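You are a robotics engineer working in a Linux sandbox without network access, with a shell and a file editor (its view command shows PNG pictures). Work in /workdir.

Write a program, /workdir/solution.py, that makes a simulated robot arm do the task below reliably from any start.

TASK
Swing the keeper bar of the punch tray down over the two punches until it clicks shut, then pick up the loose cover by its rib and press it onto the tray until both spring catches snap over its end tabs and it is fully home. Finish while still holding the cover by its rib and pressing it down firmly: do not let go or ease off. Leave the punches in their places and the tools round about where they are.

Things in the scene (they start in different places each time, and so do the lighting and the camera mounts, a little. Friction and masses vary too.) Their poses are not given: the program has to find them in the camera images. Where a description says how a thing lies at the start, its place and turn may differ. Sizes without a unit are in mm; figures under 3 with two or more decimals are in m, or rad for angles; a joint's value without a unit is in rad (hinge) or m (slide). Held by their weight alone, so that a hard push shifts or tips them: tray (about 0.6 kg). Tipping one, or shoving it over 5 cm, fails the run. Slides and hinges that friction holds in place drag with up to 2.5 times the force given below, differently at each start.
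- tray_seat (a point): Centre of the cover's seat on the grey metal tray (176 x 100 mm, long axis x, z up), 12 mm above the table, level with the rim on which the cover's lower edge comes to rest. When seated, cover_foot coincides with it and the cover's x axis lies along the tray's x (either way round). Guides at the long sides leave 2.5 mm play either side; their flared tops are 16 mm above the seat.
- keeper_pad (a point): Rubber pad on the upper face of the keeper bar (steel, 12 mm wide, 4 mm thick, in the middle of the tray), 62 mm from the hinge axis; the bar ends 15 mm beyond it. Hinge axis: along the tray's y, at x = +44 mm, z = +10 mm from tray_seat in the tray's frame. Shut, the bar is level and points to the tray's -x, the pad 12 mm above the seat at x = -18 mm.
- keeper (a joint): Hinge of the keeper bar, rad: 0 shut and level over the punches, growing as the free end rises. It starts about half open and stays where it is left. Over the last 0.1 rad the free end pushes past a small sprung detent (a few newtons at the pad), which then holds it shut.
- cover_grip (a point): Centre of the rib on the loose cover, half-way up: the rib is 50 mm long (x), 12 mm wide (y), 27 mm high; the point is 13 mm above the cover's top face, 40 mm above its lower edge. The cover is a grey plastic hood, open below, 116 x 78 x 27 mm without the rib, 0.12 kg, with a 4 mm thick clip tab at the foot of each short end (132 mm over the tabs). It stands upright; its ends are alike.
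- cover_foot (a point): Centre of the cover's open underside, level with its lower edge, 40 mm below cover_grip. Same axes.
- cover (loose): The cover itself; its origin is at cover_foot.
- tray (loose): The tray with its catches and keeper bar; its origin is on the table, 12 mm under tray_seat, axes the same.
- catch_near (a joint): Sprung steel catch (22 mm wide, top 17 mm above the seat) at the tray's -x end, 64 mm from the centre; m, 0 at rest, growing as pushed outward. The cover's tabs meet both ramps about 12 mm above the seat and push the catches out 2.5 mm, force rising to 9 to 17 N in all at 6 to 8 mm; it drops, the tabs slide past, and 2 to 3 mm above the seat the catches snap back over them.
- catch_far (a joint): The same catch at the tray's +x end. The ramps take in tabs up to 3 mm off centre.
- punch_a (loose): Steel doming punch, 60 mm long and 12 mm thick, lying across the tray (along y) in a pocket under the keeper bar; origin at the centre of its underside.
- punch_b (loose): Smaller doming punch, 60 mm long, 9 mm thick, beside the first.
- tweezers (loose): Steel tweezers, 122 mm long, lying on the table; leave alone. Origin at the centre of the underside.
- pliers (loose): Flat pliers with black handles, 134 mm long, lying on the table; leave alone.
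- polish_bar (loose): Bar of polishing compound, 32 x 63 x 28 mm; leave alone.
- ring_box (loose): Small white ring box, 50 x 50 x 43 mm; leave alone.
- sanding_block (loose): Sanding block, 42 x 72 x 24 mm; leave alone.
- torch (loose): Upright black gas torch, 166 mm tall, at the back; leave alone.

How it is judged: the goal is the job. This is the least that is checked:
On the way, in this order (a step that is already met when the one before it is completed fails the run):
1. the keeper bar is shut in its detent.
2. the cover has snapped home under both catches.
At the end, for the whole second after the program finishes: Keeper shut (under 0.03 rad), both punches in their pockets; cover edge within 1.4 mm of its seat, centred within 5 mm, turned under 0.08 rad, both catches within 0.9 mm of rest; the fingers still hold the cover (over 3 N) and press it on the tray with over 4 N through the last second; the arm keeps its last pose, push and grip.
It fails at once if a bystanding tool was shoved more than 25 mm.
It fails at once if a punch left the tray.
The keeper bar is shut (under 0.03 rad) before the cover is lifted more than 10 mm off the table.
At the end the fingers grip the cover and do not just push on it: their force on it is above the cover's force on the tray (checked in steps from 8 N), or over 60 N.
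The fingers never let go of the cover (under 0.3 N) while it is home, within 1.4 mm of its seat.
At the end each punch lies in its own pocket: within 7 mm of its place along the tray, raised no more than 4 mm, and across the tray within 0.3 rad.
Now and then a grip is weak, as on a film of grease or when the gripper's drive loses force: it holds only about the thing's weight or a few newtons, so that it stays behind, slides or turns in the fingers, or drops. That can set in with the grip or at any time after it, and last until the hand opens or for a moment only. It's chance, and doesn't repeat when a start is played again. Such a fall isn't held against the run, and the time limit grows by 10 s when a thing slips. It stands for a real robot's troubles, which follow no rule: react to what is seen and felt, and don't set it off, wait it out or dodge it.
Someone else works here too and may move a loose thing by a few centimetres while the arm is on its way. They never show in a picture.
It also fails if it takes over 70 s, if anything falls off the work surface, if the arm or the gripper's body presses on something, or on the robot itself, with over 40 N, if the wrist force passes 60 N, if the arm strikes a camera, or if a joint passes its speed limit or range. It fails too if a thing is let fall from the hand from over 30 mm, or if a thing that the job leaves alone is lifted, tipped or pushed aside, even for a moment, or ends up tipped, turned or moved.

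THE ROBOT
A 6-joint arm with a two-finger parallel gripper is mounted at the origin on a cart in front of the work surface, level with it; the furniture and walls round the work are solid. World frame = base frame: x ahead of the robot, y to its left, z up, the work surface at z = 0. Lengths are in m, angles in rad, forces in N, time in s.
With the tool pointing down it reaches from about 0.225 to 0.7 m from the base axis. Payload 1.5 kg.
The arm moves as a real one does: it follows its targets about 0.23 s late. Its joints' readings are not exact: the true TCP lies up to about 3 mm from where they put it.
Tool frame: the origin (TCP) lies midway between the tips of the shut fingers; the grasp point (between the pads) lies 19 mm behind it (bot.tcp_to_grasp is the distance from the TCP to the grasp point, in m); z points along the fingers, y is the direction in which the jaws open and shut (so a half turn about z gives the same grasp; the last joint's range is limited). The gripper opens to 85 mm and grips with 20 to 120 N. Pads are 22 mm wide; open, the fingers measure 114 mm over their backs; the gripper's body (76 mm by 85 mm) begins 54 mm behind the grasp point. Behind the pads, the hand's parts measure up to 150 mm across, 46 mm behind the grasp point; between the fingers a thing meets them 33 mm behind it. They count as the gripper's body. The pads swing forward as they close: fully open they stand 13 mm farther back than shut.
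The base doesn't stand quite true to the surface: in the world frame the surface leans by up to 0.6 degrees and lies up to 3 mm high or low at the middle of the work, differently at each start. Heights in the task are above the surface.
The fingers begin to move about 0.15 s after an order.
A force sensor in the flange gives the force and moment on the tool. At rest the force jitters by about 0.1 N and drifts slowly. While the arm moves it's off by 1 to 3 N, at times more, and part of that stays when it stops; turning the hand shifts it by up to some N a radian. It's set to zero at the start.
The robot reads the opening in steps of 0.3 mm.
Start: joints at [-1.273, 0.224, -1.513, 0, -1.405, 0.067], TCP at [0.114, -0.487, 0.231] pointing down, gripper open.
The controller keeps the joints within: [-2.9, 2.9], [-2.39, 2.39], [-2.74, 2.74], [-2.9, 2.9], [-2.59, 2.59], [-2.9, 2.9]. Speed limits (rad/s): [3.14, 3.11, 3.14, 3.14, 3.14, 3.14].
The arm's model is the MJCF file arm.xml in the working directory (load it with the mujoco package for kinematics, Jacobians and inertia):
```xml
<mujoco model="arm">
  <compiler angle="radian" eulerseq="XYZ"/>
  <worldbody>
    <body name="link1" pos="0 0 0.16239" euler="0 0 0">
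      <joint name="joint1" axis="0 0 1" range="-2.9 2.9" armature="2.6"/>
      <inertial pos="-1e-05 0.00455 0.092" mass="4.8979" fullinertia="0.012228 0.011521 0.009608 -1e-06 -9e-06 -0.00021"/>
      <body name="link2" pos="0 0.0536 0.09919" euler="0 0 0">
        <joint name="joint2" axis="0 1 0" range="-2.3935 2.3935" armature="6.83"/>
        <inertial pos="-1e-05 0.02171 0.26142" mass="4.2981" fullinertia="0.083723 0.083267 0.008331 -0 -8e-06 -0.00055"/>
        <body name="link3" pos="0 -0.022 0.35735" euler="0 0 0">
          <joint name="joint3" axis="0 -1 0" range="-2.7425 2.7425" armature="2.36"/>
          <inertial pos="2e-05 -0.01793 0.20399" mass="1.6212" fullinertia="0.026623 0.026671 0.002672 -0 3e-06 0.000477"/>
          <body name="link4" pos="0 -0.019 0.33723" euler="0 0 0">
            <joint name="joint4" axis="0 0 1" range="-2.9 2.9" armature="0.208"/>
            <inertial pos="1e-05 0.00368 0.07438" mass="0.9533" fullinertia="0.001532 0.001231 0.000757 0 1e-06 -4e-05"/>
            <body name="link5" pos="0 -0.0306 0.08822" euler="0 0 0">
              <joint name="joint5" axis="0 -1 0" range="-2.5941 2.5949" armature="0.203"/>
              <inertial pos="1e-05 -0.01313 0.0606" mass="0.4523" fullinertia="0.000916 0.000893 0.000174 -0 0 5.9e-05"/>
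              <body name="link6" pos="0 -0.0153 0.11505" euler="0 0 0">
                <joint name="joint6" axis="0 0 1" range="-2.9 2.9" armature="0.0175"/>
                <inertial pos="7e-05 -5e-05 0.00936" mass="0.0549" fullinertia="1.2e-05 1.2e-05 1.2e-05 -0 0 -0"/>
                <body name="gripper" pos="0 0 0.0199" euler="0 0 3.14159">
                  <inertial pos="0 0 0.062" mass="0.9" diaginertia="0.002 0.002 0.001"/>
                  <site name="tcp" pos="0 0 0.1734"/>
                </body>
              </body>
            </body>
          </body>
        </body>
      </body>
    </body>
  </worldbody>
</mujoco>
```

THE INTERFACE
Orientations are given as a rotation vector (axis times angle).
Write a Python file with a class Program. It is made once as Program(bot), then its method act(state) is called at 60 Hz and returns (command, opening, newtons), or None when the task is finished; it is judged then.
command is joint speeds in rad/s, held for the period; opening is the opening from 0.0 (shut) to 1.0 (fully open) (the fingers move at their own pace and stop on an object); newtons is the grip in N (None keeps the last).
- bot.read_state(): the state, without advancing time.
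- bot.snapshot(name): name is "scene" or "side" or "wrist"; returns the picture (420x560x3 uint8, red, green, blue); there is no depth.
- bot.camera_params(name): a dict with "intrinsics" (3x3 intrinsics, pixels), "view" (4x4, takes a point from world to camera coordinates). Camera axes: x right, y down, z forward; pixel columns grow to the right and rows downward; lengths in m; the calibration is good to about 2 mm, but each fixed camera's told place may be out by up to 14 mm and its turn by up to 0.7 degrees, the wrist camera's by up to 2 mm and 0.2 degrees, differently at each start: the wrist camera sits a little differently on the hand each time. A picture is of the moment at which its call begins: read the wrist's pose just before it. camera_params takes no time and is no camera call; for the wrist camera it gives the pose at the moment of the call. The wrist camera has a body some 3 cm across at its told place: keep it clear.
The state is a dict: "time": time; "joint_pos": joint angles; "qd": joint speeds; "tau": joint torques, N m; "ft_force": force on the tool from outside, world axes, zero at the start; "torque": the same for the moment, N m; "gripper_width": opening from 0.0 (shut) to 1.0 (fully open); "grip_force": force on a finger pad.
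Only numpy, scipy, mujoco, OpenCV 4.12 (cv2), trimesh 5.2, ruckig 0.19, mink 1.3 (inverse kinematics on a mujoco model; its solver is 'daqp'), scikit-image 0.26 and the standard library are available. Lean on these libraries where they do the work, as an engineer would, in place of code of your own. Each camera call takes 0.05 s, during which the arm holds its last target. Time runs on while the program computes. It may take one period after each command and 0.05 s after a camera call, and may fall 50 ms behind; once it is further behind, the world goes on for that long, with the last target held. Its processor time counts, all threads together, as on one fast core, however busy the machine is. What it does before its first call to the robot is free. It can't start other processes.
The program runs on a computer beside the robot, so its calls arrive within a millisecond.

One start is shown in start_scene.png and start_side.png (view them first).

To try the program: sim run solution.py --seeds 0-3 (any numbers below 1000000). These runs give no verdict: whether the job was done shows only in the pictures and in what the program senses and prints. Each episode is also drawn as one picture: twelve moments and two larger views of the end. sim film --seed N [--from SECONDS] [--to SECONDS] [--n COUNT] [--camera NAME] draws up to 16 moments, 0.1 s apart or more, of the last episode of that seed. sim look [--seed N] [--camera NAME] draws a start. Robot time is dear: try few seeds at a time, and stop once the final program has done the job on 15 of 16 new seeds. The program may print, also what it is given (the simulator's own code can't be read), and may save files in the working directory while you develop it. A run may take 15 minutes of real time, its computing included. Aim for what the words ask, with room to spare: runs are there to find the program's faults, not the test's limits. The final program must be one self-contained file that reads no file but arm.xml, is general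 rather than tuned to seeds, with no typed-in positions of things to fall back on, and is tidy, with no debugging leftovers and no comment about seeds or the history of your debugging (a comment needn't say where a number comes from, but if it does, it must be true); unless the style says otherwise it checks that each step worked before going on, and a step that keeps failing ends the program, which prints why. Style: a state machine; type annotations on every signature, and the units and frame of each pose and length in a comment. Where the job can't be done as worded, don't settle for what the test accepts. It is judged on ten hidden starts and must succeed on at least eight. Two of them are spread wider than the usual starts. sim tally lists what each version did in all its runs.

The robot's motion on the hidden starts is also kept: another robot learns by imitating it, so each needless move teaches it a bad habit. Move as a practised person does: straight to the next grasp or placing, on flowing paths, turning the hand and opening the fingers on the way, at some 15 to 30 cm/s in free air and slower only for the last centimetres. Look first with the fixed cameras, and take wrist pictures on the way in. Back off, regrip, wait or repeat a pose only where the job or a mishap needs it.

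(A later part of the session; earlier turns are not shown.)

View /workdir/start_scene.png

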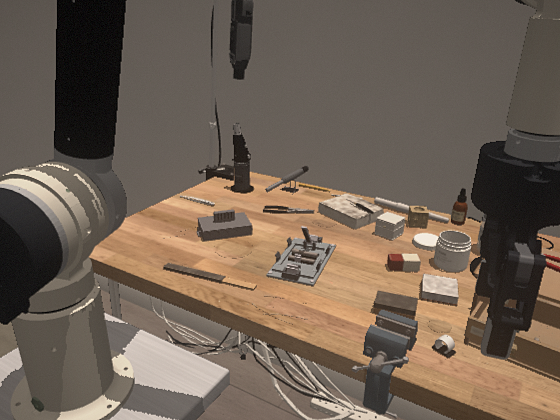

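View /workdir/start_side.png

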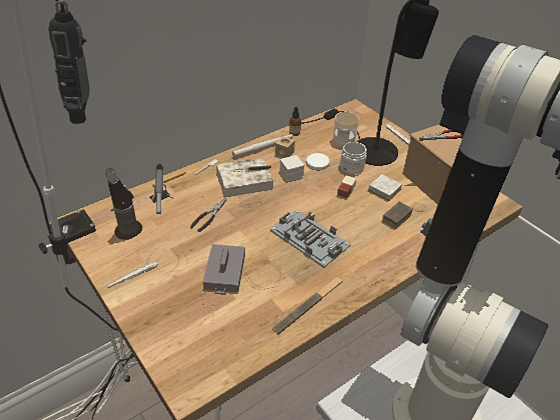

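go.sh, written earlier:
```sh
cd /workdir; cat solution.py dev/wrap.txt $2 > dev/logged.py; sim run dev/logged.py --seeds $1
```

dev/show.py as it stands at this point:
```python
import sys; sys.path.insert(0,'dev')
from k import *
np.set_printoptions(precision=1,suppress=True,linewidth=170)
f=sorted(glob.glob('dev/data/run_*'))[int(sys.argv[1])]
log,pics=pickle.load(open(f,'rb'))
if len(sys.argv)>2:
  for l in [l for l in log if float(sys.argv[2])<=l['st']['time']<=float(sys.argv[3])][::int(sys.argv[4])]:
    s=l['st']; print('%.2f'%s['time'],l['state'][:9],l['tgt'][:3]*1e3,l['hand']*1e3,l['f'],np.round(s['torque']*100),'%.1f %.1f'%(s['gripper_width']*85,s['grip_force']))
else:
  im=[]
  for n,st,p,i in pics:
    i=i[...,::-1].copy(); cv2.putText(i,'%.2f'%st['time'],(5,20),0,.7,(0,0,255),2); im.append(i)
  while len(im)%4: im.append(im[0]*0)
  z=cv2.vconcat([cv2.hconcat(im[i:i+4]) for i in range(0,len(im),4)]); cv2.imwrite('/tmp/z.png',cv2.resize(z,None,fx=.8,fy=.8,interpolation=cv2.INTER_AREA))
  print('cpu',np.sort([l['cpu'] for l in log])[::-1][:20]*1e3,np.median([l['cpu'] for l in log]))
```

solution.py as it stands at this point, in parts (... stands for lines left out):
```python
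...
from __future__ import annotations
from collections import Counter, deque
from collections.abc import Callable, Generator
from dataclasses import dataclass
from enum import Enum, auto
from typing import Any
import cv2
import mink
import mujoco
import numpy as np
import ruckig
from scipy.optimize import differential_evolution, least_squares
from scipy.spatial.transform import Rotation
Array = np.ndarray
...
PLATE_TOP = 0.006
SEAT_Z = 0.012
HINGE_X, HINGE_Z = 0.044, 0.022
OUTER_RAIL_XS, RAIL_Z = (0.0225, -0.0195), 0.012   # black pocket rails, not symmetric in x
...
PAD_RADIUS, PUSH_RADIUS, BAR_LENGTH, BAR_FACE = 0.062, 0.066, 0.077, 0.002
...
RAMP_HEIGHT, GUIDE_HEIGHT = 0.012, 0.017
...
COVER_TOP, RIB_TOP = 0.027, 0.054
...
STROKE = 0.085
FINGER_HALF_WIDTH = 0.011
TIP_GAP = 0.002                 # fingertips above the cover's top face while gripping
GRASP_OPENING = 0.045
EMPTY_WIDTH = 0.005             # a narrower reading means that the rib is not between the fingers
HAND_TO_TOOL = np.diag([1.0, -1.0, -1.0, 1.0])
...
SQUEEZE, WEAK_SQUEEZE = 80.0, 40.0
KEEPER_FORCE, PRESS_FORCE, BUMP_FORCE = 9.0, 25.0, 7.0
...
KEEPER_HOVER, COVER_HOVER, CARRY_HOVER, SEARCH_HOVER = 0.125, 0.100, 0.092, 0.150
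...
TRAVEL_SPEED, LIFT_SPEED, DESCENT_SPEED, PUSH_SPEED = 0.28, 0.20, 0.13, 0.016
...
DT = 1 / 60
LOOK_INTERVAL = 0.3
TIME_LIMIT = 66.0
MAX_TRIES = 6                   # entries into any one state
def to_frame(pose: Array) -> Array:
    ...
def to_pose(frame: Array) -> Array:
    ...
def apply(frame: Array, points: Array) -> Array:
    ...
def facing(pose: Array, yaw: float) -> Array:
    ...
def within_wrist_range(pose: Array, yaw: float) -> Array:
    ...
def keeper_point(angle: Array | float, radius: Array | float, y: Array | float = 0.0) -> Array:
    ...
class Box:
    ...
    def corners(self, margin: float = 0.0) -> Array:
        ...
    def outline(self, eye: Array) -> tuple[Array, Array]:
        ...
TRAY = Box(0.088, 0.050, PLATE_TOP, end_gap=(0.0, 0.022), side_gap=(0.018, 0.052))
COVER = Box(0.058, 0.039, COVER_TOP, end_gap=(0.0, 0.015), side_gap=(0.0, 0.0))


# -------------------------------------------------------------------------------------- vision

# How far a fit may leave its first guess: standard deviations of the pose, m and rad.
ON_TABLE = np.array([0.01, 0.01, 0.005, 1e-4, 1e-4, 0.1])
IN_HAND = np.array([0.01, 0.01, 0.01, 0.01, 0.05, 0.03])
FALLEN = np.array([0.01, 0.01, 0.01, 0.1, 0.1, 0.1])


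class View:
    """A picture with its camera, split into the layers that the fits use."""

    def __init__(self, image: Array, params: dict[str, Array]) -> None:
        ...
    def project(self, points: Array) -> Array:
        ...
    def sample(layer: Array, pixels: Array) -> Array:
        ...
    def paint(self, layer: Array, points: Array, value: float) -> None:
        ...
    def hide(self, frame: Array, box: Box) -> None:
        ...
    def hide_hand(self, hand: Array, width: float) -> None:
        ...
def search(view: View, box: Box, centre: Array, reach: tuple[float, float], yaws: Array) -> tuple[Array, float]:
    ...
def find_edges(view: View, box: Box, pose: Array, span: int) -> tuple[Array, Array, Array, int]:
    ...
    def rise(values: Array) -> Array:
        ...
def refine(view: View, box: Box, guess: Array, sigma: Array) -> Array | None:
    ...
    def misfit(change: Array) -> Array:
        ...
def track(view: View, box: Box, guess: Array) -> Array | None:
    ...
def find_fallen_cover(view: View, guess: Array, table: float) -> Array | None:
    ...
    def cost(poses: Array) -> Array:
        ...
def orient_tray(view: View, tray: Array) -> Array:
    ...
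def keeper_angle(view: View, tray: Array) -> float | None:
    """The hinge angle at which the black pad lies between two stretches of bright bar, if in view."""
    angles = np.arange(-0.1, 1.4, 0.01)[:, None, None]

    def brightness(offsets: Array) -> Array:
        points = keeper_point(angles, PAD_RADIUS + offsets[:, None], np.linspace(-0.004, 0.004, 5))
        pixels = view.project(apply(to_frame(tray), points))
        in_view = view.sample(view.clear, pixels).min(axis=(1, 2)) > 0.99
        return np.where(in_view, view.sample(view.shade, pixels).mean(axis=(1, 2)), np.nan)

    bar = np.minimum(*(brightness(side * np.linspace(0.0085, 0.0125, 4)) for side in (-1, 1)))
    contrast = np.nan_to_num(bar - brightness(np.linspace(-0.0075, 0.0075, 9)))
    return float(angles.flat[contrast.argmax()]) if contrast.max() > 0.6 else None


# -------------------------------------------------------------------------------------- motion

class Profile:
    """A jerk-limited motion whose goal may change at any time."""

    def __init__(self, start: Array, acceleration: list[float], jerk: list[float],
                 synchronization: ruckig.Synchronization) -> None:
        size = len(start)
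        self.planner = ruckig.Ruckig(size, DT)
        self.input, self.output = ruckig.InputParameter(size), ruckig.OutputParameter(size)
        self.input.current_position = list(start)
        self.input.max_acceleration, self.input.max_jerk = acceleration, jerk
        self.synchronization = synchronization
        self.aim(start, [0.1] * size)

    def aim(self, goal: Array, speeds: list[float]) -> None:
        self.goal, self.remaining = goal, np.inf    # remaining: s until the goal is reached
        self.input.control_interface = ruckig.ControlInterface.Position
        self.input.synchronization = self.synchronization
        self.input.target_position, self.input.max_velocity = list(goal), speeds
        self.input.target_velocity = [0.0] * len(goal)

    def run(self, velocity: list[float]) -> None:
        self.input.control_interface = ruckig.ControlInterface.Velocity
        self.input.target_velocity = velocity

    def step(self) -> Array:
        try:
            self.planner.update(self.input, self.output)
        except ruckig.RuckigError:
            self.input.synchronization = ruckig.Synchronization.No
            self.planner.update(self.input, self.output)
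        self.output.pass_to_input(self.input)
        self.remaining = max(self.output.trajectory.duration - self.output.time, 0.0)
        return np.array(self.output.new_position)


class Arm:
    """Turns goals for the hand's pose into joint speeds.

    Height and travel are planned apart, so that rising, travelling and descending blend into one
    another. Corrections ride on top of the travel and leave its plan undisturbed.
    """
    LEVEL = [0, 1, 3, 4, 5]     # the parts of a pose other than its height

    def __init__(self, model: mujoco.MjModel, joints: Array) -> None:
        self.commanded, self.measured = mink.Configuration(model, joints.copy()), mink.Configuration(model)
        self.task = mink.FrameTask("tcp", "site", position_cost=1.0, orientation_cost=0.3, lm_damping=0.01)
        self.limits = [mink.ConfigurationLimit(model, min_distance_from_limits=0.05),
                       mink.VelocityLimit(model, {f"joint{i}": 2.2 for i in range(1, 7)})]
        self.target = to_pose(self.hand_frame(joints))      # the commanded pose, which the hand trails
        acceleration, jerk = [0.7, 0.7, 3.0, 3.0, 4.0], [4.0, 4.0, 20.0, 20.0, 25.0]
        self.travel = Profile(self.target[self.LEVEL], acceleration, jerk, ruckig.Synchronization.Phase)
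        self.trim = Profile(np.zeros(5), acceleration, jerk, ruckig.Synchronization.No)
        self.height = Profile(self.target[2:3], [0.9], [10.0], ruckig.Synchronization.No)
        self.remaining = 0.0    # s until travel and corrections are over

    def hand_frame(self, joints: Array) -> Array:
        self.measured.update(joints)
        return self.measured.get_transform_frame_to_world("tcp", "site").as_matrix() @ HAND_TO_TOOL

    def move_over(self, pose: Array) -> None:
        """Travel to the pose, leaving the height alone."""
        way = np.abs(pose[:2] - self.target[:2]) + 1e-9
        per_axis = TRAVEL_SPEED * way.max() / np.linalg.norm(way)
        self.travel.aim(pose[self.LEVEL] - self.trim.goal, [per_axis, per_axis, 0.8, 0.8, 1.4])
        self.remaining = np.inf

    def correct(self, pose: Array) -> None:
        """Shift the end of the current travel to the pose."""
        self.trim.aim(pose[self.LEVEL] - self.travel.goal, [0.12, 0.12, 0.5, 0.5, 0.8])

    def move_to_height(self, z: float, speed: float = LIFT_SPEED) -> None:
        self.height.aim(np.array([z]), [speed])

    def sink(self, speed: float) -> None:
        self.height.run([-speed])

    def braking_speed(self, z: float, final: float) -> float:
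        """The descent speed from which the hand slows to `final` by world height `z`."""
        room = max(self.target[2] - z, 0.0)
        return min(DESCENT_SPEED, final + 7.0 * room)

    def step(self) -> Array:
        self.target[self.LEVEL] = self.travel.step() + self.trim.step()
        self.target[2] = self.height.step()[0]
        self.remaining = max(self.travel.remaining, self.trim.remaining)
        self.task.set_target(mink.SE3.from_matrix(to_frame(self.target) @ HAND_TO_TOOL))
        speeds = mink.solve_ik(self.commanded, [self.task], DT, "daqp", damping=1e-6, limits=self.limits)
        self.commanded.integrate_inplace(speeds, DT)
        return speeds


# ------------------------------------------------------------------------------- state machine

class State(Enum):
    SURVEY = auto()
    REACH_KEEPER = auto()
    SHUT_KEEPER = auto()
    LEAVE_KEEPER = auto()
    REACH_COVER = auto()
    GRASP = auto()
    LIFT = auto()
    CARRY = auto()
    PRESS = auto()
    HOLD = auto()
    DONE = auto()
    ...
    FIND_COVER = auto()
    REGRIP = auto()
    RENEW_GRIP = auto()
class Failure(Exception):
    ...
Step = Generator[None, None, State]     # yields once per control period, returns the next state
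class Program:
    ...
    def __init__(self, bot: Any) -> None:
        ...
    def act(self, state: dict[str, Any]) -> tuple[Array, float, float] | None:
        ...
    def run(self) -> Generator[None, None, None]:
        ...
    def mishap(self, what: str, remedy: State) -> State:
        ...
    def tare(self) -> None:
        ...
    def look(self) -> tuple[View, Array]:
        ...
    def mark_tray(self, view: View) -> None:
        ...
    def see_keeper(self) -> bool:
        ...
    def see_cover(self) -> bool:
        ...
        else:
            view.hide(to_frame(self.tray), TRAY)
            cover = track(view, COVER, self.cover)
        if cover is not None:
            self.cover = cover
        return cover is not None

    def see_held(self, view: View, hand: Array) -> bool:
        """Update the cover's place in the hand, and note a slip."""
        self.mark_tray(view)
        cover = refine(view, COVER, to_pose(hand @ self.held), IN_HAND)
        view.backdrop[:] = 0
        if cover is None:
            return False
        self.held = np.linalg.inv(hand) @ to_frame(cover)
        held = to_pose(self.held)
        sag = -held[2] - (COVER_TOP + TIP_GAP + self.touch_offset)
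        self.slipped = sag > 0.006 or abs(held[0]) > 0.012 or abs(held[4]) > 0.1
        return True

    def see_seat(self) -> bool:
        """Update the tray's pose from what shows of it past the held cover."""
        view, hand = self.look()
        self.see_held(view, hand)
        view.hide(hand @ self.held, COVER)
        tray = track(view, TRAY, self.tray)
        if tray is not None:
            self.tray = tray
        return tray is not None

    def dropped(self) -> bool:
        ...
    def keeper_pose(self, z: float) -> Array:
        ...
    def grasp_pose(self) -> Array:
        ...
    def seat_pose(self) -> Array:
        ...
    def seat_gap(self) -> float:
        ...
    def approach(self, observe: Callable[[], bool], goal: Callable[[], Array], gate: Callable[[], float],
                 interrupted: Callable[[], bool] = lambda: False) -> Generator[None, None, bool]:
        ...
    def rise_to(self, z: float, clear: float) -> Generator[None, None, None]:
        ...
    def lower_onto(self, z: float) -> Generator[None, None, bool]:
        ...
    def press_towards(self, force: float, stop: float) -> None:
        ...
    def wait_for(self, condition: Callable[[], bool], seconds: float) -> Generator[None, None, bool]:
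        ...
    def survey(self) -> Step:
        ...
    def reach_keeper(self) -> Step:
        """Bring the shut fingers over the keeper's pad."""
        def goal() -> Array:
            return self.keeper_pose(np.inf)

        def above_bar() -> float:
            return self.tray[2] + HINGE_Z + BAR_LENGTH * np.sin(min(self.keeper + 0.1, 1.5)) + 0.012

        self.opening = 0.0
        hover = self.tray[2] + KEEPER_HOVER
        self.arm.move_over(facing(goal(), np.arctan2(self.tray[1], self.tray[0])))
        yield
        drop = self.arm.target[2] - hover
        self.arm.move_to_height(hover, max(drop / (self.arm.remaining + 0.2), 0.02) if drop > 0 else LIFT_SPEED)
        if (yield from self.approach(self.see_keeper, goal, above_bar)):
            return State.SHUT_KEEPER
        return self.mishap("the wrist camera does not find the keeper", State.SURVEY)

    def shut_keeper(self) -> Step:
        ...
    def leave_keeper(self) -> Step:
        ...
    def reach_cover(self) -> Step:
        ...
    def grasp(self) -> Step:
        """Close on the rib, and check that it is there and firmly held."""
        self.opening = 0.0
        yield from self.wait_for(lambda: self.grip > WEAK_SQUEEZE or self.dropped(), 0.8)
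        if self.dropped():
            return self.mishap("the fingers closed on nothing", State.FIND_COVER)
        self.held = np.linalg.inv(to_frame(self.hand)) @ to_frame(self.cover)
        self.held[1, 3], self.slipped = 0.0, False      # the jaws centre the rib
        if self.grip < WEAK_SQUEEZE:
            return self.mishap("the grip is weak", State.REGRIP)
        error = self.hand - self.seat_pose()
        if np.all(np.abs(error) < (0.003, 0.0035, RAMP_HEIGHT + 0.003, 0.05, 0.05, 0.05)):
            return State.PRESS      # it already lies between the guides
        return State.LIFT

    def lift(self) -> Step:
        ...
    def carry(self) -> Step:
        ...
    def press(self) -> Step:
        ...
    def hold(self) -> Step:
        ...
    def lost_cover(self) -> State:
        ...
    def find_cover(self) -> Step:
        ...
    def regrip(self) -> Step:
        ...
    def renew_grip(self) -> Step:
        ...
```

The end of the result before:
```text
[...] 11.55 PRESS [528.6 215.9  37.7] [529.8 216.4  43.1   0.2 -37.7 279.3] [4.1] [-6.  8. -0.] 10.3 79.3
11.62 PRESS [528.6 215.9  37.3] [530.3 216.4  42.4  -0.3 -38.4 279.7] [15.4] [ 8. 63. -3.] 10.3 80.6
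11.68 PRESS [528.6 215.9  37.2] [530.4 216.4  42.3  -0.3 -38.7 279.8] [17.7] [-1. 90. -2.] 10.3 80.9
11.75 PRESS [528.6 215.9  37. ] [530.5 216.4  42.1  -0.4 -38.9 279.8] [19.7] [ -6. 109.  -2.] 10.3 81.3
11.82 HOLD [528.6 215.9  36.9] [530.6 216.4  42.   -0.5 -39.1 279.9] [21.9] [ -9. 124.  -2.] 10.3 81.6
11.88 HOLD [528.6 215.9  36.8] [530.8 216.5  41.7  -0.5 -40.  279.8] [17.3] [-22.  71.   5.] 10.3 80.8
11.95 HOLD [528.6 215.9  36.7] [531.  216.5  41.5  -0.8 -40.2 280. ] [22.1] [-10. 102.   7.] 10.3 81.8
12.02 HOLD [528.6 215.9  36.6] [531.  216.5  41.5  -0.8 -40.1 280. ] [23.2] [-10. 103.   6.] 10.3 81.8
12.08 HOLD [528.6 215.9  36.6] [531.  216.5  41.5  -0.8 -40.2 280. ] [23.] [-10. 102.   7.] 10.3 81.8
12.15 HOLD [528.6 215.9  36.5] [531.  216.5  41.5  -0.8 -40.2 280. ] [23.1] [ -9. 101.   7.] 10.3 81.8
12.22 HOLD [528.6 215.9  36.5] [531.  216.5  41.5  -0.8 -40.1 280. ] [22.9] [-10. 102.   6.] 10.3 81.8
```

```bash
cd /workdir; sed -i "s/l\['f'\],np.round/l['f'],s['ft_force'],np.round/" dev/show.py; python dev/show.py -3 4.0 5.3 4;python dev/show.py -3 9.9 12 3
```

```text
4.00 SHUT_KEEP [506.3 227.8  68.5] [ 511.7  228.5   97.3    1.4   -1.4 -236.3] [-0.3] [0.6 3.4 0.4] [-2.  1. -1.] 0.0 0.0
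4.07 SHUT_KEEP [501.8 228.9  59.8] [ 511.2  228.5   89.8    1.7   -1.9 -235.9] [-0.9] [ 1.5  2.  -0.3] [-3. -1. -2.] 0.0 0.0
4.13 SHUT_KEEP [496.5 230.8  51.2] [ 509.7  228.4   81.6    1.6   -1.7 -234.9] [0.] [-0.5  1.9  0.4] [-2. -2. -2.] 0.0 0.0
4.20 SHUT_KEEP [491.1 232.5  42.5] [ 506.9  228.6   73.     1.1   -1.1 -234.9] [0.2] [-0.3  2.7  0.8] [-3. -1. -3.] 0.0 0.0
4.27 SHUT_KEEP [486.4 233.4  34.1] [ 503.2  229.4   64.5    0.9   -1.  -234.9] [1.3] [1.1 2.6 1.8] [-0.  2. -1.] 0.0 0.7
4.33 SHUT_KEEP [483.2 233.5  28.1] [ 498.9  230.7   56.1    1.    -1.  -234.7] [1.5] [0.8 2.5 1.9] [-3.  8. -0.] 0.0 0.7
4.40 SHUT_KEEP [482.1 233.5  25.3] [ 494.4  231.9   47.8    1.    -1.1 -234.3] [0.3] [0.4 2.2 0.5] [ -6. -24.  -1.] 0.0 0.7
4.47 SHUT_KEEP [482.  233.5  24.5] [ 490.4  232.7   40.2    1.3   -1.3 -234.5] [0.3] [0.6 3.4 1.1] [ -3. -25.  -1.] 0.0 0.6
4.53 SHUT_KEEP [482.  233.5  23.8] [ 487.   233.1   34.2    0.5   -0.5 -234.6] [1.1] [-0.2  2.5  1.5] [ -3. -19.  -3.] 0.0 0.6
4.60 SHUT_KEEP [482.  233.5  23.2] [ 485.2  233.4   30.5    0.9   -0.9 -235. ] [1.2] [1.5 2.  1.8] [ -6. -26.  -2.] 0.0 0.8
4.67 SHUT_KEEP [482.  233.5  22.6] [ 484.1  233.6   28.     0.9   -0.9 -235.2] [0.6] [0.8 2.4 1.1] [-3. -9. -2.] 0.0 0.2
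4.73 SHUT_KEEP [482.  233.5  22. ] [ 483.3  233.6   26.2    0.7   -0.8 -235.4] [2.8] [2.1 1.7 4.9] [-12. -32.  -2.] 0.0 2.4
4.80 LEAVE_KEE [482.  233.5  21.7] [ 483.4  233.8   25.8    1.2   -1.4 -235.7] [11.3] [-0.8  0.3 12.3] [-42.  14.  -2.] 0.0 6.1
4.87 LEAVE_KEE [482.  233.5  23.5] [ 483.4  233.8   25.6    1.5   -1.7 -235.9] [14.1] [-2.  -0.3 15.4] [-53.  38.  -2.] 0.0 7.6
4.93 LEAVE_KEE [482.  233.5  29. ] [ 483.4  233.9   25.4    1.6   -1.8 -236. ] [17.4] [-2.5 -0.9 18.4] [-62.  46.  -4.] 0.0 9.1
5.00 LEAVE_KEE [482.  233.5  38.6] [ 483.4  233.9   25.4    1.6   -1.9 -236.1] [17.4] [-2.5 -0.6 18.3] [-62.  44.  -2.] 0.0 9.1
5.07 LEAVE_KEE [482.1 233.3  51.2] [ 483.4  233.9   25.4    1.6   -1.9 -236.2] [17.] [-2.7 -1.  16.9] [-63.  42.  -4.] 0.0 8.6
5.13 LEAVE_KEE [482.5 232.   64.6] [ 482.7  233.6   26.8    0.7   -0.5 -236.2] [-1.] [-0.8  2.3 -1.8] [ 2.  3. -3.] 0.0 0.0
5.20 LEAVE_KEE [483.6 228.2  77.8] [ 479.8  232.    31.7   -5.1    5.5 -236.1] [-3.1] [ 0.3  2.4 -2.3] [-2. -1. -2.] 3.6 0.0
5.27 LEAVE_KEE [485.5 221.4  89.3] [ 478.2  231.1   41.1   -8.     8.7 -237.2] [-1.6] [-0.   2.4 -0.8] [-1.  2. -1.] 13.3 0.0
9.90 CARRY [491.1 233.4  87.3] [ 495.2  220.3   97.     2.8   -2.9 -270.7] [-1.1] [-0.1  2.  -0.8] [ 4.  0. -0.] 10.3 79.2
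9.95 CARRY [491.1 233.4  81.3] [ 494.1  224.1   96.     2.1   -2.1 -259.8] [-0.9] [-0.1  2.2 -0.9] [ 4.  0. -2.] 10.3 79.2
10.00 CARRY [491.1 233.4  74.8] [ 492.7  226.8   94.5    0.3   -0.2 -251.4] [0.4] [-0.6  2.9  0.6] [ 2. -0. -1.] 10.3 79.2
10.10 PRESS [491.1 233.4  68.3] [ 492.7  230.9   89.3    1.3   -1.2 -241.4] [0.9] [ 0.1  2.  -1. ] [ 0.  1. -1.] 10.3 79.2
10.15 PRESS [491.4 233.1  62.7] [ 493.9  232.7   86.1    3.5   -3.7 -238.7] [0.5] [-0.1  2.5 -0.8] [ 1. -4. -1.] 10.3 79.2
10.20 PRESS [491.8 232.9  59.1] [ 494.3  233.5   82.4    4.2   -4.5 -237. ] [1.] [-0.5  1.8 -0. ] [-0. -2. -2.] 10.3 79.2
10.25 PRESS [491.9 232.9  57.3] [ 494.   233.7   77.8    3.8   -4.  -235.8] [1.] [-0.1  1.2 -0.4] [-0. -1. -2.] 10.3 79.2
10.30 PRESS [491.9 232.9  56.4] [ 493.4  233.6   72.8    2.7   -2.9 -235.1] [0.2] [ 0.6  1.9 -1.5] [-1.  0. -1.] 10.3 79.2
10.35 PRESS [491.9 232.9  55.6] [ 492.9  233.3   68.1    1.6   -1.6 -234.6] [-0.] [-0.4  2.2 -1.4] [-2. -0. -0.] 10.3 79.2
10.40 PRESS [491.9 232.9  54.8] [ 492.5  233.1   64.4    0.7   -0.7 -234.3] [0.3] [-0.8  2.4 -1.3] [-3.  0. -1.] 10.3 79.2
10.45 PRESS [491.9 232.9  54. ] [ 492.4  233.    61.6    0.4   -0.3 -234.1] [0.4] [-0.3  2.5 -1.1] [-2.  1. -2.] 10.3 79.2
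10.50 PRESS [491.9 232.9  53.2] [ 492.4  233.    59.6    0.5   -0.4 -233.8] [0.3] [-0.5  2.4 -0.7] [-2. -0. -1.] 10.3 79.2
10.55 PRESS [491.9 232.9  52.4] [ 492.5  233.1   58.2    0.8   -0.7 -233.8] [0.2] [-0.   2.7 -1. ] [-3.  1. -1.] 10.3 79.2
10.60 PRESS [491.9 232.9  51.6] [ 492.4  233.1   57.1    0.7   -0.5 -233.6] [2.2] [-2.2  3.1  0.8] [ 8. 29. -1.] 10.3 79.3
10.65 PRESS [491.9 232.9  50.8] [ 492.4  233.    56.1    0.6   -0.5 -233.6] [1.8] [-1.2  3.   1.3] [ 3. 23. -2.] 10.3 79.4
10.70 PRESS [491.9 232.9  50. ] [ 492.6  233.1   55.3    1.2   -1.2 -233.7] [5.9] [-0.6  2.8  4.9] [-14.  20.  -2.] 10.3 80.0
10.75 PRESS [491.9 232.9  49.2] [ 493.   233.2   54.8    1.5   -2.2 -233.4] [7.1] [-1.3  2.7  5.9] [-5. 25. -3.] 10.3 80.1
10.80 PRESS [491.9 232.9  48.4] [ 493.1  233.3   54.1    1.8   -2.5 -233.4] [8.5] [-2.1  2.5  7.6] [ 0. 29. -3.] 10.3 80.2
10.85 PRESS [491.9 232.9  47.6] [ 493.2  233.3   53.4    2.    -2.7 -233.4] [9.9] [-2.3  2.1  9.1] [-3. 28. -4.] 10.3 80.5
10.90 PRESS [491.9 232.9  46.9] [ 493.3  233.4   52.8    2.2   -3.  -233.4] [11.9] [-2.5  2.4 11.1] [-3. 38. -2.] 10.3 80.8
10.95 PRESS [491.9 232.9  46.1] [ 493.3  233.4   52.     2.2   -2.9 -233.4] [8.] [-1.5  2.7  5.1] [14. 51. -0.] 10.3 80.1
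11.00 PRESS [491.9 232.9  45.3] [ 493.1  233.4   50.8    2.    -2.6 -233.2] [4.5] [-1.3  2.8  2.4] [ 9. 25. -2.] 10.3 79.9
11.05 PRESS [491.9 232.9  44.5] [ 492.9  233.4   49.5    1.6   -2.3 -233. ] [3.8] [-0.8  3.1  2.6] [ 6. 12. -2.] 10.3 79.9
11.10 PRESS [491.9 232.9  43.7] [ 492.7  233.3   48.4    1.4   -2.  -233. ] [2.9] [-0.5  3.   0.9] [ 6.  7. -4.] 10.3 79.6
11.15 PRESS [491.9 232.9  43.1] [ 492.6  233.2   47.2    1.    -1.7 -233. ] [-2.6] [ 1.1  2.8 -5.5] [  2. -12.  -2.] 10.3 78.7
11.20 PRESS [491.9 232.9  42.6] [ 492.2  233.    45.9    0.4   -1.  -232.9] [-1.2] [ 0.2  2.8 -0.1] [-2. -2. -1.] 10.3 79.1
11.25 PRESS [491.9 232.9  42.2] [ 492.1  232.9   45.2   -0.1   -0.5 -232.7] [4.3] [-1.5  2.3  3.8] [-2. -8. -3.] 10.3 79.9
11.30 PRESS [491.9 232.9  41.9] [ 492.4  233.1   45.     0.5   -1.2 -232.7] [8.] [-1.6  1.8  6.8] [ -1. -10.  -2.] 10.3 80.2
11.35 PRESS [491.9 232.9  41.6] [ 492.7  233.3   45.     1.3   -2.  -232.7] [9.6] [-1.8  1.   9. ] [-2. -3. -1.] 10.3 80.6
11.40 PRESS [491.9 232.9  41.4] [ 492.9  233.3   44.9    1.6   -2.3 -232.7] [13.8] [-2.5  0.7 13.4] [-5. 13. -1.] 10.3 81.3
11.45 PRESS [491.9 232.9  41.2] [ 492.9  233.4   44.9    1.7   -2.5 -232.7] [17.4] [-3.6  0.3 16.3] [-5. 27. -2.] 10.3 81.7
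11.50 PRESS [491.9 232.9  41.1] [ 493.1  233.4   44.9    1.9   -2.9 -232.6] [19.4] [-4.4  1.  18.4] [ 5. 39. -4.] 10.3 81.8
11.55 HOLD [491.9 232.9  41. ] [ 493.2  233.4   44.9    2.    -3.3 -232.5] [21.9] [-4.7  1.4 21.2] [ 2. 54. -3.] 10.3 82.4
11.60 HOLD [491.9 232.9  41. ] [ 493.3  233.5   44.8    2.1   -3.4 -232.4] [23.4] [-5.3  1.2 22.5] [ 1. 60. -0.] 10.3 82.7
11.65 HOLD [491.9 232.9  41. ] [ 493.3  233.5   44.8    2.2   -3.6 -232.4] [24.8] [-5.6  0.9 24. ] [ 2. 67. -2.] 10.3 82.9
11.70 HOLD [491.9 232.9  41. ] [ 493.4  233.5   44.8    2.2   -3.7 -232.4] [25.7] [-5.6  1.1 24.6] [-1. 69. -3.] 10.3 83.0
11.75 HOLD [491.9 232.9  41. ] [ 493.4  233.5   44.8    2.3   -3.8 -232.4] [26.4] [-5.5  1.  25.3] [ 0. 72. -3.] 10.3 83.1
11.80 HOLD [491.9 232.9  41. ] [ 493.4  233.5   44.8    2.3   -3.9 -232.3] [27.] [-6.1  1.4 25.7] [-3. 75. -1.] 10.3 83.1
11.85 HOLD [491.9 232.9  41. ] [ 493.4  233.5   44.8    2.3   -3.9 -232.3] [27.5] [-5.8  1.  26.2] [-3. 77. -2.] 10.3 83.2
```

```bash
cd /workdir; python - <<'E'
s=open('solution.py').read()
s=s.replace('''IN_HAND = np.array([0.01, 0.01, 0.01, 0.01, 0.05, 0.03])
''','''NEW_GRIP = np.array([0.01, 0.01, 0.01, 0.003, 0.02, 0.03])
OLD_GRIP = np.array([0.005, 5e-5, 0.01, 1e-4, 0.02, 1e-4])     # a slip stays in the plane of the pads
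''')
old=s[s.index('    def see_held('):s.index('    def see_seat(')]
new='''    def see_held(self, view: View, hand: Array) -> None:
        """Update the cover's place in the hand from those of its edges that show against wood."""
        clear = view.clear.copy()
        view.hide(to_frame(self.tray), TRAY)
        cover = refine(view, COVER, to_pose(hand @ self.held), OLD_GRIP if self.grip_seen else NEW_GRIP)
        view.clear = clear
        if cover is None:
            return
        held = to_pose(np.linalg.inv(hand) @ to_frame(cover))
        if not self.grip_seen or np.any(np.abs(held - to_pose(self.held))[[0, 2, 4]] > (0.002, 0.002, 0.04)):
            self.held, self.grip_seen = to_frame(held), True
            sag = -held[2] - (COVER_TOP + TIP_GAP + self.touch_offset)
            self.slipped = sag > 0.006 or abs(held[0]) > 0.012 or abs(held[4]) > 0.1

'''
s=s.replace(old,new)
s=s.replace("self.held[1, 3], self.slipped = 0.0, False      # the jaws centre the rib","self.held[1, 3], self.slipped, self.grip_seen = 0.0, False, False")
open('solution.py','w').write(s)
E
cat > dev/x_press.txt <<'E'
_Q=Program
class Program(_Q):
    def _post(s,c):
        if s.state.name in('PRESS','HOLD','SHUT_KEEPER') and s.time>s.looked+.2:
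            v,H=s.look()
            if s.state.name!='SHUT_KEEPER': v.hide(H@s.held,COVER)
            T=refine(v,TRAY,s.tray,ON_TABLE)
            if T is not None: print('    x %.2f'%s.time,s.state.name,'tray',_f((T-s.tray)[[0,1,2,5]]),'| rel',_f(to_pose(np.linalg.inv(to_frame(T))@H@s.held)[[0,1,2,5]]),'| hand-tgt',_f((s.hand-s.arm.target)[[0,1,3,4]]),'F %.1f'%s.push)
        return c
E
sh dev/go.sh 2,4,5 dev/x_press.txt
```

```text
seed 2: stopped at 9.36 s: the force at the wrist passed 60 N (9.36 s)
  peaks (forces smoothed over 0.04 s; joint_speed as a share of its limit): {'wrist_N': 63.13, 'joint_speed': 0.26}; upsets: ['cover was moved 19 mm at 6.2 s']
  printed:
      survey 510.0 243.0 -261.8 | 561.0 -42.0 -1047.2
      3.12 keeper True 492.9 233.0 0.9 -234.6 0.8
      3.77 keeper True 492.7 231.0 1.3 -235.9 0.8
        x 3.98 SHUT_KEEPER tray 0.2 0.0 0.0 -0.9 | rel 18.9 2.0 97.7 0.4 | hand-tgt 4.6 0.8 1.2 -1.3 F -0.5
        x 4.20 SHUT_KEEPER tray 0.1 0.1 -0.2 -0.7 | rel 15.8 0.8 75.1 2.3 | hand-tgt 13.2 -3.1 0.9 -0.9 F 0.2
        x 4.42 SHUT_KEEPER tray 0.1 0.3 -0.3 -1.2 | rel 5.4 0.9 53.7 1.8 | hand-tgt 14.4 -2.7 0.9 -0.9 F 1.3
        x 4.63 SHUT_KEEPER tray 0.2 0.4 -0.3 -1.8 | rel -6.1 0.6 33.7 2.5 | hand-tgt 5.1 -0.2 0.8 -0.8 F 1.1
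        x 4.85 SHUT_KEEPER tray -1.6 0.6 -0.1 0.0 | rel -8.3 0.1 25.3 0.3 | hand-tgt 1.0 0.1 0.4 -0.4 F 0.5
      5.62 keeper True 491.0 231.2 2.2 -236.7 -0.0
      6.32 cover True 566.5 -70.0 -0.7 0.0 0.0 -1088.9
      6.98 cover True 565.9 -68.2 0.3 -0.0 -0.0 -1083.9
      8.42 held None -0.9 -1.6 -39.8 -2.2 0.5 -0.7
    8.5 s: the cover slid in the fingers; going to REGRIP.
seed 4: ran (17.85 s)
  peaks (forces smoothed over 0.04 s; joint_speed as a share of its limit): {'wrist_N': 28.15, 'joint_speed': 0.24}
  printed:
      survey 483.0 96.0 -261.8 | 579.0 -63.0 0.0
      2.62 keeper True 487.3 94.6 1.4 -242.0 0.72
      3.22 keeper True 488.2 93.2 1.8 -240.9 0.72
        x 3.43 SHUT_KEEPER tray 0.0 -0.1 0.0 0.9 | rel 15.3 1.5 95.9 -4.4 | hand-tgt 3.0 0.6 3.4 -6.2 F -0.1
        x 3.65 SHUT_KEEPER tray 0.1 -0.1 0.0 0.1 | rel 13.3 0.7 71.8 -1.2 | hand-tgt 10.3 -3.4 1.3 -2.2 F -1.1
        x 3.87 SHUT_KEEPER tray 0.2 -0.1 0.1 0.3 | rel 5.0 1.5 49.7 0.7 | hand-tgt 14.0 -2.5 0.8 -1.3 F 1.6
        x 4.08 SHUT_KEEPER tray -0.7 0.2 0.0 0.5 | rel -4.6 1.3 31.3 0.3 | hand-tgt 5.8 -0.1 1.0 -1.8 F 1.6
      4.92 keeper True 485.4 93.7 1.7 -239.9 0.02
      5.23 cover True 593.5 -70.2 1.7 -0.0 0.0 -55.4
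      5.77 cover True 592.8 -70.4 2.7 0.0 0.0 -56.7
      7.22 held None 2.2 -1.2 -42.2 0.5 -3.0 2.3
    7.3 s: the cover slid in the fingers; going to REGRIP.
    9.3 s: the fingers closed on nothing; going to FIND_COVER.
      10.43 cover True 592.3 -112.5 2.6 -0.0 0.0 -38.7
      11.30 cover True 592.0 -112.6 2.8 -0.0 0.0 -39.2
      12.72 held None -0.7 -1.2 -32.3 -0.2 6.2 1.4
      13.53 held None -0.7 -1.2 -32.3 -0.2 6.2 1.4
           seat False 485.4 93.7 1.7 -239.9
      13.85 held None -0.7 -1.2 -32.3 -0.2 6.2 1.4
           seat False 485.4 93.7 1.7 -239.9
      14.17 held None -0.7 -1.2 -32.3 -0.2 6.2 1.4
           seat True 485.5 93.7 1.6 -240.3
      14.50 held None -0.7 -1.2 -32.3 -0.2 6.2 1.4
           seat True 485.5 93.6 1.6 -239.1
        x 14.72 PRESS tray 0.0 0.0 -0.0 -1.1 | rel 1.3 0.7 45.2 -0.4 | hand-tgt 1.3 0.3 3.1 -4.9 F -0.5
        x 14.92 PRESS tray 0.0 0.1 -0.0 -1.7 | rel 0.1 0.1 29.7 0.3 | hand-tgt 0.2 0.1 0.5 -0.3 F -0.8
        x 15.13 PRESS tray 0.2 -0.0 -0.0 -1.0 | rel -0.0 0.3 24.6 -0.3 | hand-tgt 0.2 0.2 0.6 -0.4 F 1.6
        x 15.35 PRESS tray 0.2 -0.1 -0.0 -0.7 | rel 0.8 0.8 22.2 -0.5 | hand-tgt 1.0 0.4 1.6 -2.3 F 8.2
        x 15.55 PRESS tray 0.3 -0.1 -0.0 -0.2 | rel 0.8 0.9 19.8 -1.0 | hand-tgt 1.1 0.5 1.9 -2.6 F 5.3
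        x 15.77 PRESS tray 0.3 -0.1 -0.0 -0.2 | rel 0.1 0.5 16.0 -0.4 | hand-tgt 0.5 0.3 1.0 -1.1 F -0.1
        x 15.98 PRESS tray 0.1 -0.2 0.0 0.0 | rel 0.1 0.5 13.3 -0.3 | hand-tgt 0.3 0.2 0.7 -0.7 F 3.3
        x 16.20 HOLD tray 0.1 -0.2 0.0 -1.0 | rel 0.6 0.5 13.3 1.2 | hand-tgt 0.8 0.2 0.7 -2.0 F 21.1
        x 16.42 HOLD tray 0.2 -0.2 -0.0 -1.2 | rel 0.8 0.5 13.3 1.6 | hand-tgt 1.0 0.1 0.7 -2.7 F 27.5
    Done after 16.5 s: the cover is home, pressed with 28 N.
    SURVEY 0.0, REACH_KEEPER 0.1, SHUT_KEEPER 3.2, LEAVE_KEEPER 4.2, REACH_COVER 5.0, GRASP 6.4, LIFT 6.8, REGRIP 8.2, GRASP 8.9, FIND_COVER 9.3, REACH_COVER 10.2, GRASP 11.9, LIFT 12.3, CARRY 12.8, PRESS 14.5, HOLD 16.2, DONE 16.5
      touch 2.2 gap 1.3 grip 83 xyerr 1.1 0.1
seed 5: ran (12.22 s)
  peaks (forces smoothed over 0.04 s; joint_speed as a share of its limit): {'wrist_N': 28.04, 'joint_speed': 0.25}
  printed:
      survey 474.0 114.0 0.0 | 495.0 -129.0 -916.3
      2.68 keeper True 470.8 113.5 -0.6 -30.1 0.87
      3.25 keeper True 471.5 112.8 -0.3 -29.4 0.87
        x 3.47 SHUT_KEEPER tray -0.0 -0.1 -0.1 0.0 | rel 24.2 0.4 102.1 -1.9 | hand-tgt 3.1 0.1 2.5 -7.2 F -0.4
        x 3.68 SHUT_KEEPER tray -0.1 -0.0 -0.1 -0.2 | rel 22.2 0.4 77.9 -0.4 | hand-tgt 11.5 -0.5 1.0 -2.6 F -0.8
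        x 3.90 SHUT_KEEPER tray 0.1 0.0 -0.1 -0.4 | rel 13.3 0.7 55.7 0.1 | hand-tgt 18.3 -0.0 0.6 -1.6 F -0.1
        x 4.12 SHUT_KEEPER tray 0.2 0.2 -0.1 -1.2 | rel -1.0 0.3 35.0 1.3 | hand-tgt 10.2 0.2 0.4 -0.9 F 0.1
      5.00 keeper True 469.7 113.1 -0.2 -30.2 -0.0
      5.57 cover True 498.2 -139.1 -2.3 -0.0 -0.0 -862.5
      6.10 cover True 497.1 -139.0 -1.3 0.0 0.0 -863.4
      7.53 held None -0.9 -1.6 -31.6 -1.1 6.0 -1.9
      8.45 held None -0.9 -1.6 -31.6 -1.1 6.0 -1.9
           seat True 468.3 113.8 -1.1 -28.4
      8.87 held None -0.9 -1.6 -31.6 -1.1 6.0 -1.9
           seat True 469.6 112.8 0.0 -28.7
        x 9.07 PRESS tray 0.2 0.2 -0.4 -0.6 | rel 1.2 -4.4 46.2 -19.1 | hand-tgt 1.2 -4.4 1.9 -4.6 F 0.8
        x 9.28 PRESS tray 0.2 0.3 -0.4 -1.5 | rel -0.2 -1.1 28.6 -2.4 | hand-tgt 0.0 -0.8 0.2 0.1 F 0.5
        x 9.50 PRESS tray 0.5 0.4 -0.4 -2.7 | rel -0.2 -0.6 23.4 1.5 | hand-tgt 0.3 -0.2 0.3 -0.4 F 5.7
        x 9.72 PRESS tray 0.5 0.3 -0.4 -2.3 | rel 0.7 -0.0 21.2 1.9 | hand-tgt 1.1 0.2 1.0 -2.6 F 12.2
        x 9.92 PRESS tray 0.5 0.3 -0.4 -2.2 | rel 0.3 -0.1 17.8 1.9 | hand-tgt 0.7 0.2 0.8 -1.8 F 4.0
        x 10.13 PRESS tray -2.2 0.4 -0.4 -1.5 | rel 2.7 -0.2 14.3 1.2 | hand-tgt 0.4 0.1 0.6 -1.2 F -0.2
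        x 10.35 PRESS tray -2.1 0.4 -0.4 -0.8 | rel 3.2 0.0 13.2 0.6 | hand-tgt 1.0 0.2 0.9 -2.3 F 9.8
        x 10.55 HOLD tray -2.2 0.4 -0.4 -1.8 | rel 3.4 -0.0 13.0 1.7 | hand-tgt 1.1 0.3 1.0 -2.6 F 21.6
        x 10.77 HOLD tray -2.2 0.4 -0.4 -2.0 | rel 3.4 -0.0 13.0 1.8 | hand-tgt 1.1 0.3 1.0 -2.6 F 27.2
    Done after 10.9 s: the cover is home, pressed with 28 N.
    SURVEY 0.0, REACH_KEEPER 0.1, SHUT_KEEPER 3.2, LEAVE_KEEPER 4.3, REACH_COVER 5.1, GRASP 6.7, LIFT 7.1, CARRY 7.6, PRESS 8.9, HOLD 10.6, DONE 10.9
      touch 1.3 gap 0.6 grip 83 xyerr 1.1 0.3
seed 2 drawn, picture: /workdir/pics/film_9_2.png
seed 4 drawn, picture: /workdir/pics/film_9_4.png
seed 5 drawn, picture: /workdir/pics/film_9_5.png
3 run
```

```bash
cd /workdir; ls -la dev/data | tail -3; for i in -1 -2; do python dev/show.py $i 6.7 8.3 4 | cut -c1-200; echo; done
```

```bash
cd /workdir; sim film --seed 4 --from 6.8 --to 9.4 --n 12 --camera wrist
```

```text
-rw-r--r-- 1 agent agent 21422023 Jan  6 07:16 run_1799219763226664925.pkl
-rw-r--r-- 1 agent agent 16852804 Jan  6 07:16 run_1799219763415434544.pkl
-rw-r--r-- 1 agent agent  2118423 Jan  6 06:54 start_1799218482210930260.pkl
6.70 GRASP [ 497.1 -139.    29. ] [ 497.8 -139.1   32.9   -0.2   -1.  -862.8] [-0.4] [-1.3 -0.8  0.7] [-6.  6.  3.] 45.1 0.0
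6.77 GRASP [ 497.1 -139.    29. ] [ 497.9 -139.2   31.6    0.2   -1.5 -862.8] [-0.6] [-1.7 -1.5  0.1] [-6.  7.  3.] 45.1 0.0
6.83 GRASP [ 497.1 -139.    29. ] [ 498.  -139.3   30.9    0.5   -2.  -862.8] [-0.6] [-1.1 -1.5  0.1] [-7.  7.  3.] 45.1 0.0
6.90 GRASP [ 497.1 -139.    29. ] [ 498.  -139.3   30.5    0.7   -2.1 -862.9] [-0.9] [-1.5 -1.  -0.1] [-6.  8.  4.] 39.0 0.0
6.97 GRASP [ 497.1 -139.    29. ] [ 497.9 -139.3   30.2    0.6   -2.1 -862.9] [-0.9] [-1.5 -1.1 -0.1] [-5.  7.  4.] 29.3 0.0
7.03 GRASP [ 497.1 -139.    29. ] [ 497.8 -139.3   30.     0.5   -2.  -862.9] [-1.] [-1.6 -1.2 -0.2] [-6. 10.  4.] 19.4 0.0
7.10 LIFT [ 497.1 -139.    29. ] [ 498.1 -139.3   30.2    1.1   -2.3 -863.1] [5.5] [-1.  -2.5  9.8] [4. 6. 4.] 10.3 80.0
7.17 LIFT [ 497.1 -139.    29.9] [ 498.  -139.3   30.1    1.    -2.3 -863. ] [14.1] [-2.1 -1.8 15.1] [-6. -1.  4.] 10.3 81.1
7.23 LIFT [ 497.1 -139.    34.2] [ 498.  -139.3   30.1    1.1   -2.3 -863.1] [13.7] [-1.9 -2.1 14.3] [-4. -0.  5.] 10.3 81.1
7.30 LIFT [ 497.1 -139.    42.5] [ 498.  -139.3   30.1    1.    -2.3 -863.1] [13.9] [-1.6 -2.1 14.9] [-5. -1.  5.] 10.3 81.1
7.37 LIFT [ 497.1 -139.    54.4] [ 498.  -139.3   30.1    1.1   -2.3 -863.1] [11.8] [-0.6 -2.5 10.5] [-14. -15.   4.] 10.3 80.6
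7.43 LIFT [ 497.1 -138.9   67.7] [ 496.7 -138.9   31.3   -0.7    0.8 -863.4] [-2.1] [-0.6 -1.7 -1.3] [-8.  3.  5.] 10.3 78.7
7.50 LIFT [ 497.  -137.9   79.3] [ 493.4 -138.1   36.1   -5.9    8.  -863.6] [-3.2] [-0.3 -1.2 -2.6] [-5. 11.  2.] 10.3 78.7
7.62 CARRY [ 496.7 -134.8   87.1] [ 494.3 -138.3   55.    -4.3    5.9 -862.9] [-2.5] [-1.5 -2.7 -1.5] [-10.   8.   4.] 10.3 78.7
7.68 CARRY [ 496.  -128.3   91. ] [ 495.6 -138.6   65.6   -1.7    2.6 -862.1] [-2.1] [-2.4 -1.1 -1.4] [-9.  7.  5.] 10.3 78.7
7.75 CARRY [ 495.1 -118.3   91.8] [ 495.8 -138.5   74.2   -0.6    1.1 -859.6] [-2.4] [-1.3 -1.4 -1.5] [-16.   8.   5.] 10.3 78.7
7.82 CARRY [ 493.8 -105.8   91.8] [ 495.8 -136.1   80.8    0.     0.2 -850.4] [-1.8] [-1.9 -2.3 -1.8] [-18.   8.   4.] 10.3 78.7
7.88 CARRY [492.2 -90.6  91.8] [ 496.8 -130.5   86.4    1.8   -2.2 -831.9] [-2.] [-0.6 -2.7 -1. ] [-15.  14.   5.] 10.3 78.7
7.95 CARRY [490.4 -73.1  91.8] [ 498.7 -122.    90.9    5.    -6.6 -803.7] [-1.9] [-0.4 -2.1 -1. ] [-16.   7.   7.] 10.3 78.7
8.02 CARRY [488.4 -54.7  91.8] [ 498.  -110.1   92.6    5.    -6.8 -766.5] [-2.4] [-0.3 -0.6 -1.3] [-13.   7.   5.] 10.3 78.7
8.08 CARRY [486.5 -36.1  91.8] [ 495.9  -96.    93.1    3.5   -4.8 -721.8] [-1.9] [-0.7 -3.2 -1.2] [-12.  10.   6.] 10.3 78.7
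8.15 CARRY [484.5 -17.5  91.8] [ 493.6  -80.2   93.4    1.9   -2.6 -670.9] [-2.] [-1.5 -3.8 -1.3] [-12.   9.   5.] 10.3 78.7
8.22 CARRY [482.6   1.   91.8] [ 491.3  -63.3   93.7    0.6   -0.6 -615.8] [-3.2] [-1.8 -2.6 -2.8] [-17.  11.   6.] 10.3 78.7
8.28 CARRY [480.6  19.6  91.8] [ 488.9  -45.6   93.9   -0.6    1.4 -557.9] [-2.7] [-1.9 -2.3 -1.7] [-18.  12.   9.] 10.3 78.7

6.70 GRASP [592.8 -70.4  33.9] [593.6 -70.5  35.1  -0.4  -2.1 -56.5] [0.2] [ 6.  -2.1  0.2] [ -6. -18.   6.] 21.8 0.0
6.77 GRASP [592.8 -70.4  33.9] [593.5 -70.5  34.9  -0.6  -1.9 -56.3] [1.1] [ 6.  -2.   2.3] [-64. -17.   5.] 11.8 2.6
6.83 LIFT [592.8 -70.4  34.4] [593.7 -70.6  35.1  -0.6  -2.3 -56.4] [11.9] [ 6.1 -2.7 11.8] [-23. -20.   7.] 10.3 81.1
6.90 LIFT [592.8 -70.4  37.7] [593.7 -70.6  35.1  -0.6  -2.3 -56.4] [11.9] [ 6.5 -2.3 11.9] [-18. -20.   7.] 10.3 81.1
6.97 LIFT [592.8 -70.4  45. ] [593.6 -70.6  35.   -0.5  -2.3 -56.4] [10.1] [ 7.7 -2.7  8.4] [-19. -44.   6.] 10.3 80.9
7.03 LIFT [592.8 -70.4  56.1] [593.5 -70.5  34.9  -0.5  -1.9 -56.4] [4.9] [ 5.5 -2.1  3.2] [ -9. -24.   6.] 11.2 38.3
7.10 LIFT [592.8 -70.3  69. ] [592.8 -70.5  35.2  -0.4   0.2 -56.5] [-1.6] [ 6.4 -2.3 -1.3] [ -8. -25.   4.] 11.8 7.0
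7.17 LIFT [592.3 -69.7  80.6] [589.7 -70.3  38.8  -0.4   8.8 -56.5] [-2.] [ 5.5 -2.1 -2.1] [ -7. -18.   5.] 11.8 5.2
7.28 LIFT [590.8 -67.3  88.7] [590.1 -70.3  57.1  -0.4   7.5 -56.5] [-1.2] [ 6.8 -1.5 -0.1] [  1. -19.   4.] 11.8 1.8
7.35 LIFT [587.9 -62.7  92.9] [592.  -70.4  69.3  -0.4   1.  -56.5] [0.6] [ 6.7 -2.3  0.6] [ -4. -21.   6.] 2.7 0.0
7.42 LIFT [584.8 -56.9  93. ] [592.3 -70.5  78.3  -0.4  -2.4 -59.5] [0.1] [ 6.2 -1.3 -0.1] [ -5. -18.   5.] 0.0 0.0
7.48 LIFT [582.6 -51.1  89.1] [591.5 -69.6  85.   -0.5  -4.  -64. ] [-0.] [ 5.  -2.8  0.6] [ -9. -15.   5.] 0.0 0.0
7.55 LIFT [582.4 -46.4  81.7] [591.8 -66.3  90.7  -0.4  -9.3 -65.8] [1.1] [ 6.4 -2.4  1.5] [ -9. -20.   6.] 0.0 0.0
7.62 LIFT [583.5 -44.2  73. ] [589.6 -61.1  92.2  -0.3  -8.9 -65.4] [1.6] [ 6.  -2.2  1.6] [ -7. -21.   4.] 0.0 0.0
7.68 LIFT [585.  -45.   64.3] [585.4 -55.5  89.3  -0.4  -1.4 -64. ] [0.9] [ 5.9 -1.8  1.2] [ -4. -13.   5.] 0.0 0.0
7.75 LIFT [586.4 -48.6  55.7] [584.7 -51.   85.1  -0.3  -3.1 -62.2] [0.3] [ 5.9 -1.7  0.3] [ -2. -17.   5.] 0.0 0.0
7.82 LIFT [587.9 -54.   47. ] [585.8 -48.3  80.2  -0.2  -7.3 -60.6] [0.6] [ 6.4 -1.9  0.8] [ -2. -17.   5.] 0.0 0.0
7.88 LIFT [589.4 -60.   39.7] [586.9 -47.9  72.4  -0.2  -7.8 -60. ] [1.3] [ 8.3 -2.2  1.3] [ -8. -18.   6.] 0.0 0.0
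7.95 LIFT [590.9 -65.4  35.9] [587.8 -48.1  63.1  -0.2  -6.  -58.1] [0.] [5.4 1.  0.1] [  2. -17.   5.] 0.0 0.0
8.02 LIFT [592.4 -69.   35.2] [588.4 -50.6  53.7  -0.3  -3.4 -55.3] [0.5] [ 5.3 -1.1  0.9] [ -2. -18.   5.] 0.0 0.0
8.08 LIFT [593.5 -70.4  35.2] [588.1 -55.1  45.4  -0.4   0.7 -55. ] [-0.8] [ 5.2 -2.6 -2.1] [ -6. -15.   5.] -0.0 0.0
8.15 REGRIP [593.7 -70.6  35.2] [587.2 -60.   39.1  -0.5   5.3 -55.9] [-0.7] [ 5.4 -3.   0.1] [ -4. -15.   6.] -0.0 0.0
8.22 REGRIP [593.7 -70.6  36.1] [588.1 -64.1  36.   -0.4   5.9 -56.8] [-0.5] [ 5.2 -1.2 -0.1] [  1. -12.   4.] -0.0 0.2
8.28 REGRIP [593.7 -70.6  38.2] [590.2 -66.9  35.5  -0.4   2.9 -57.3] [0.2] [ 5.7 -1.2  0.5] [ -2. -15.   5.] -0.0 0.1
```

```text
picture: /workdir/pics/part_0_4.png
```

View /workdir/pics/part_0_4.png

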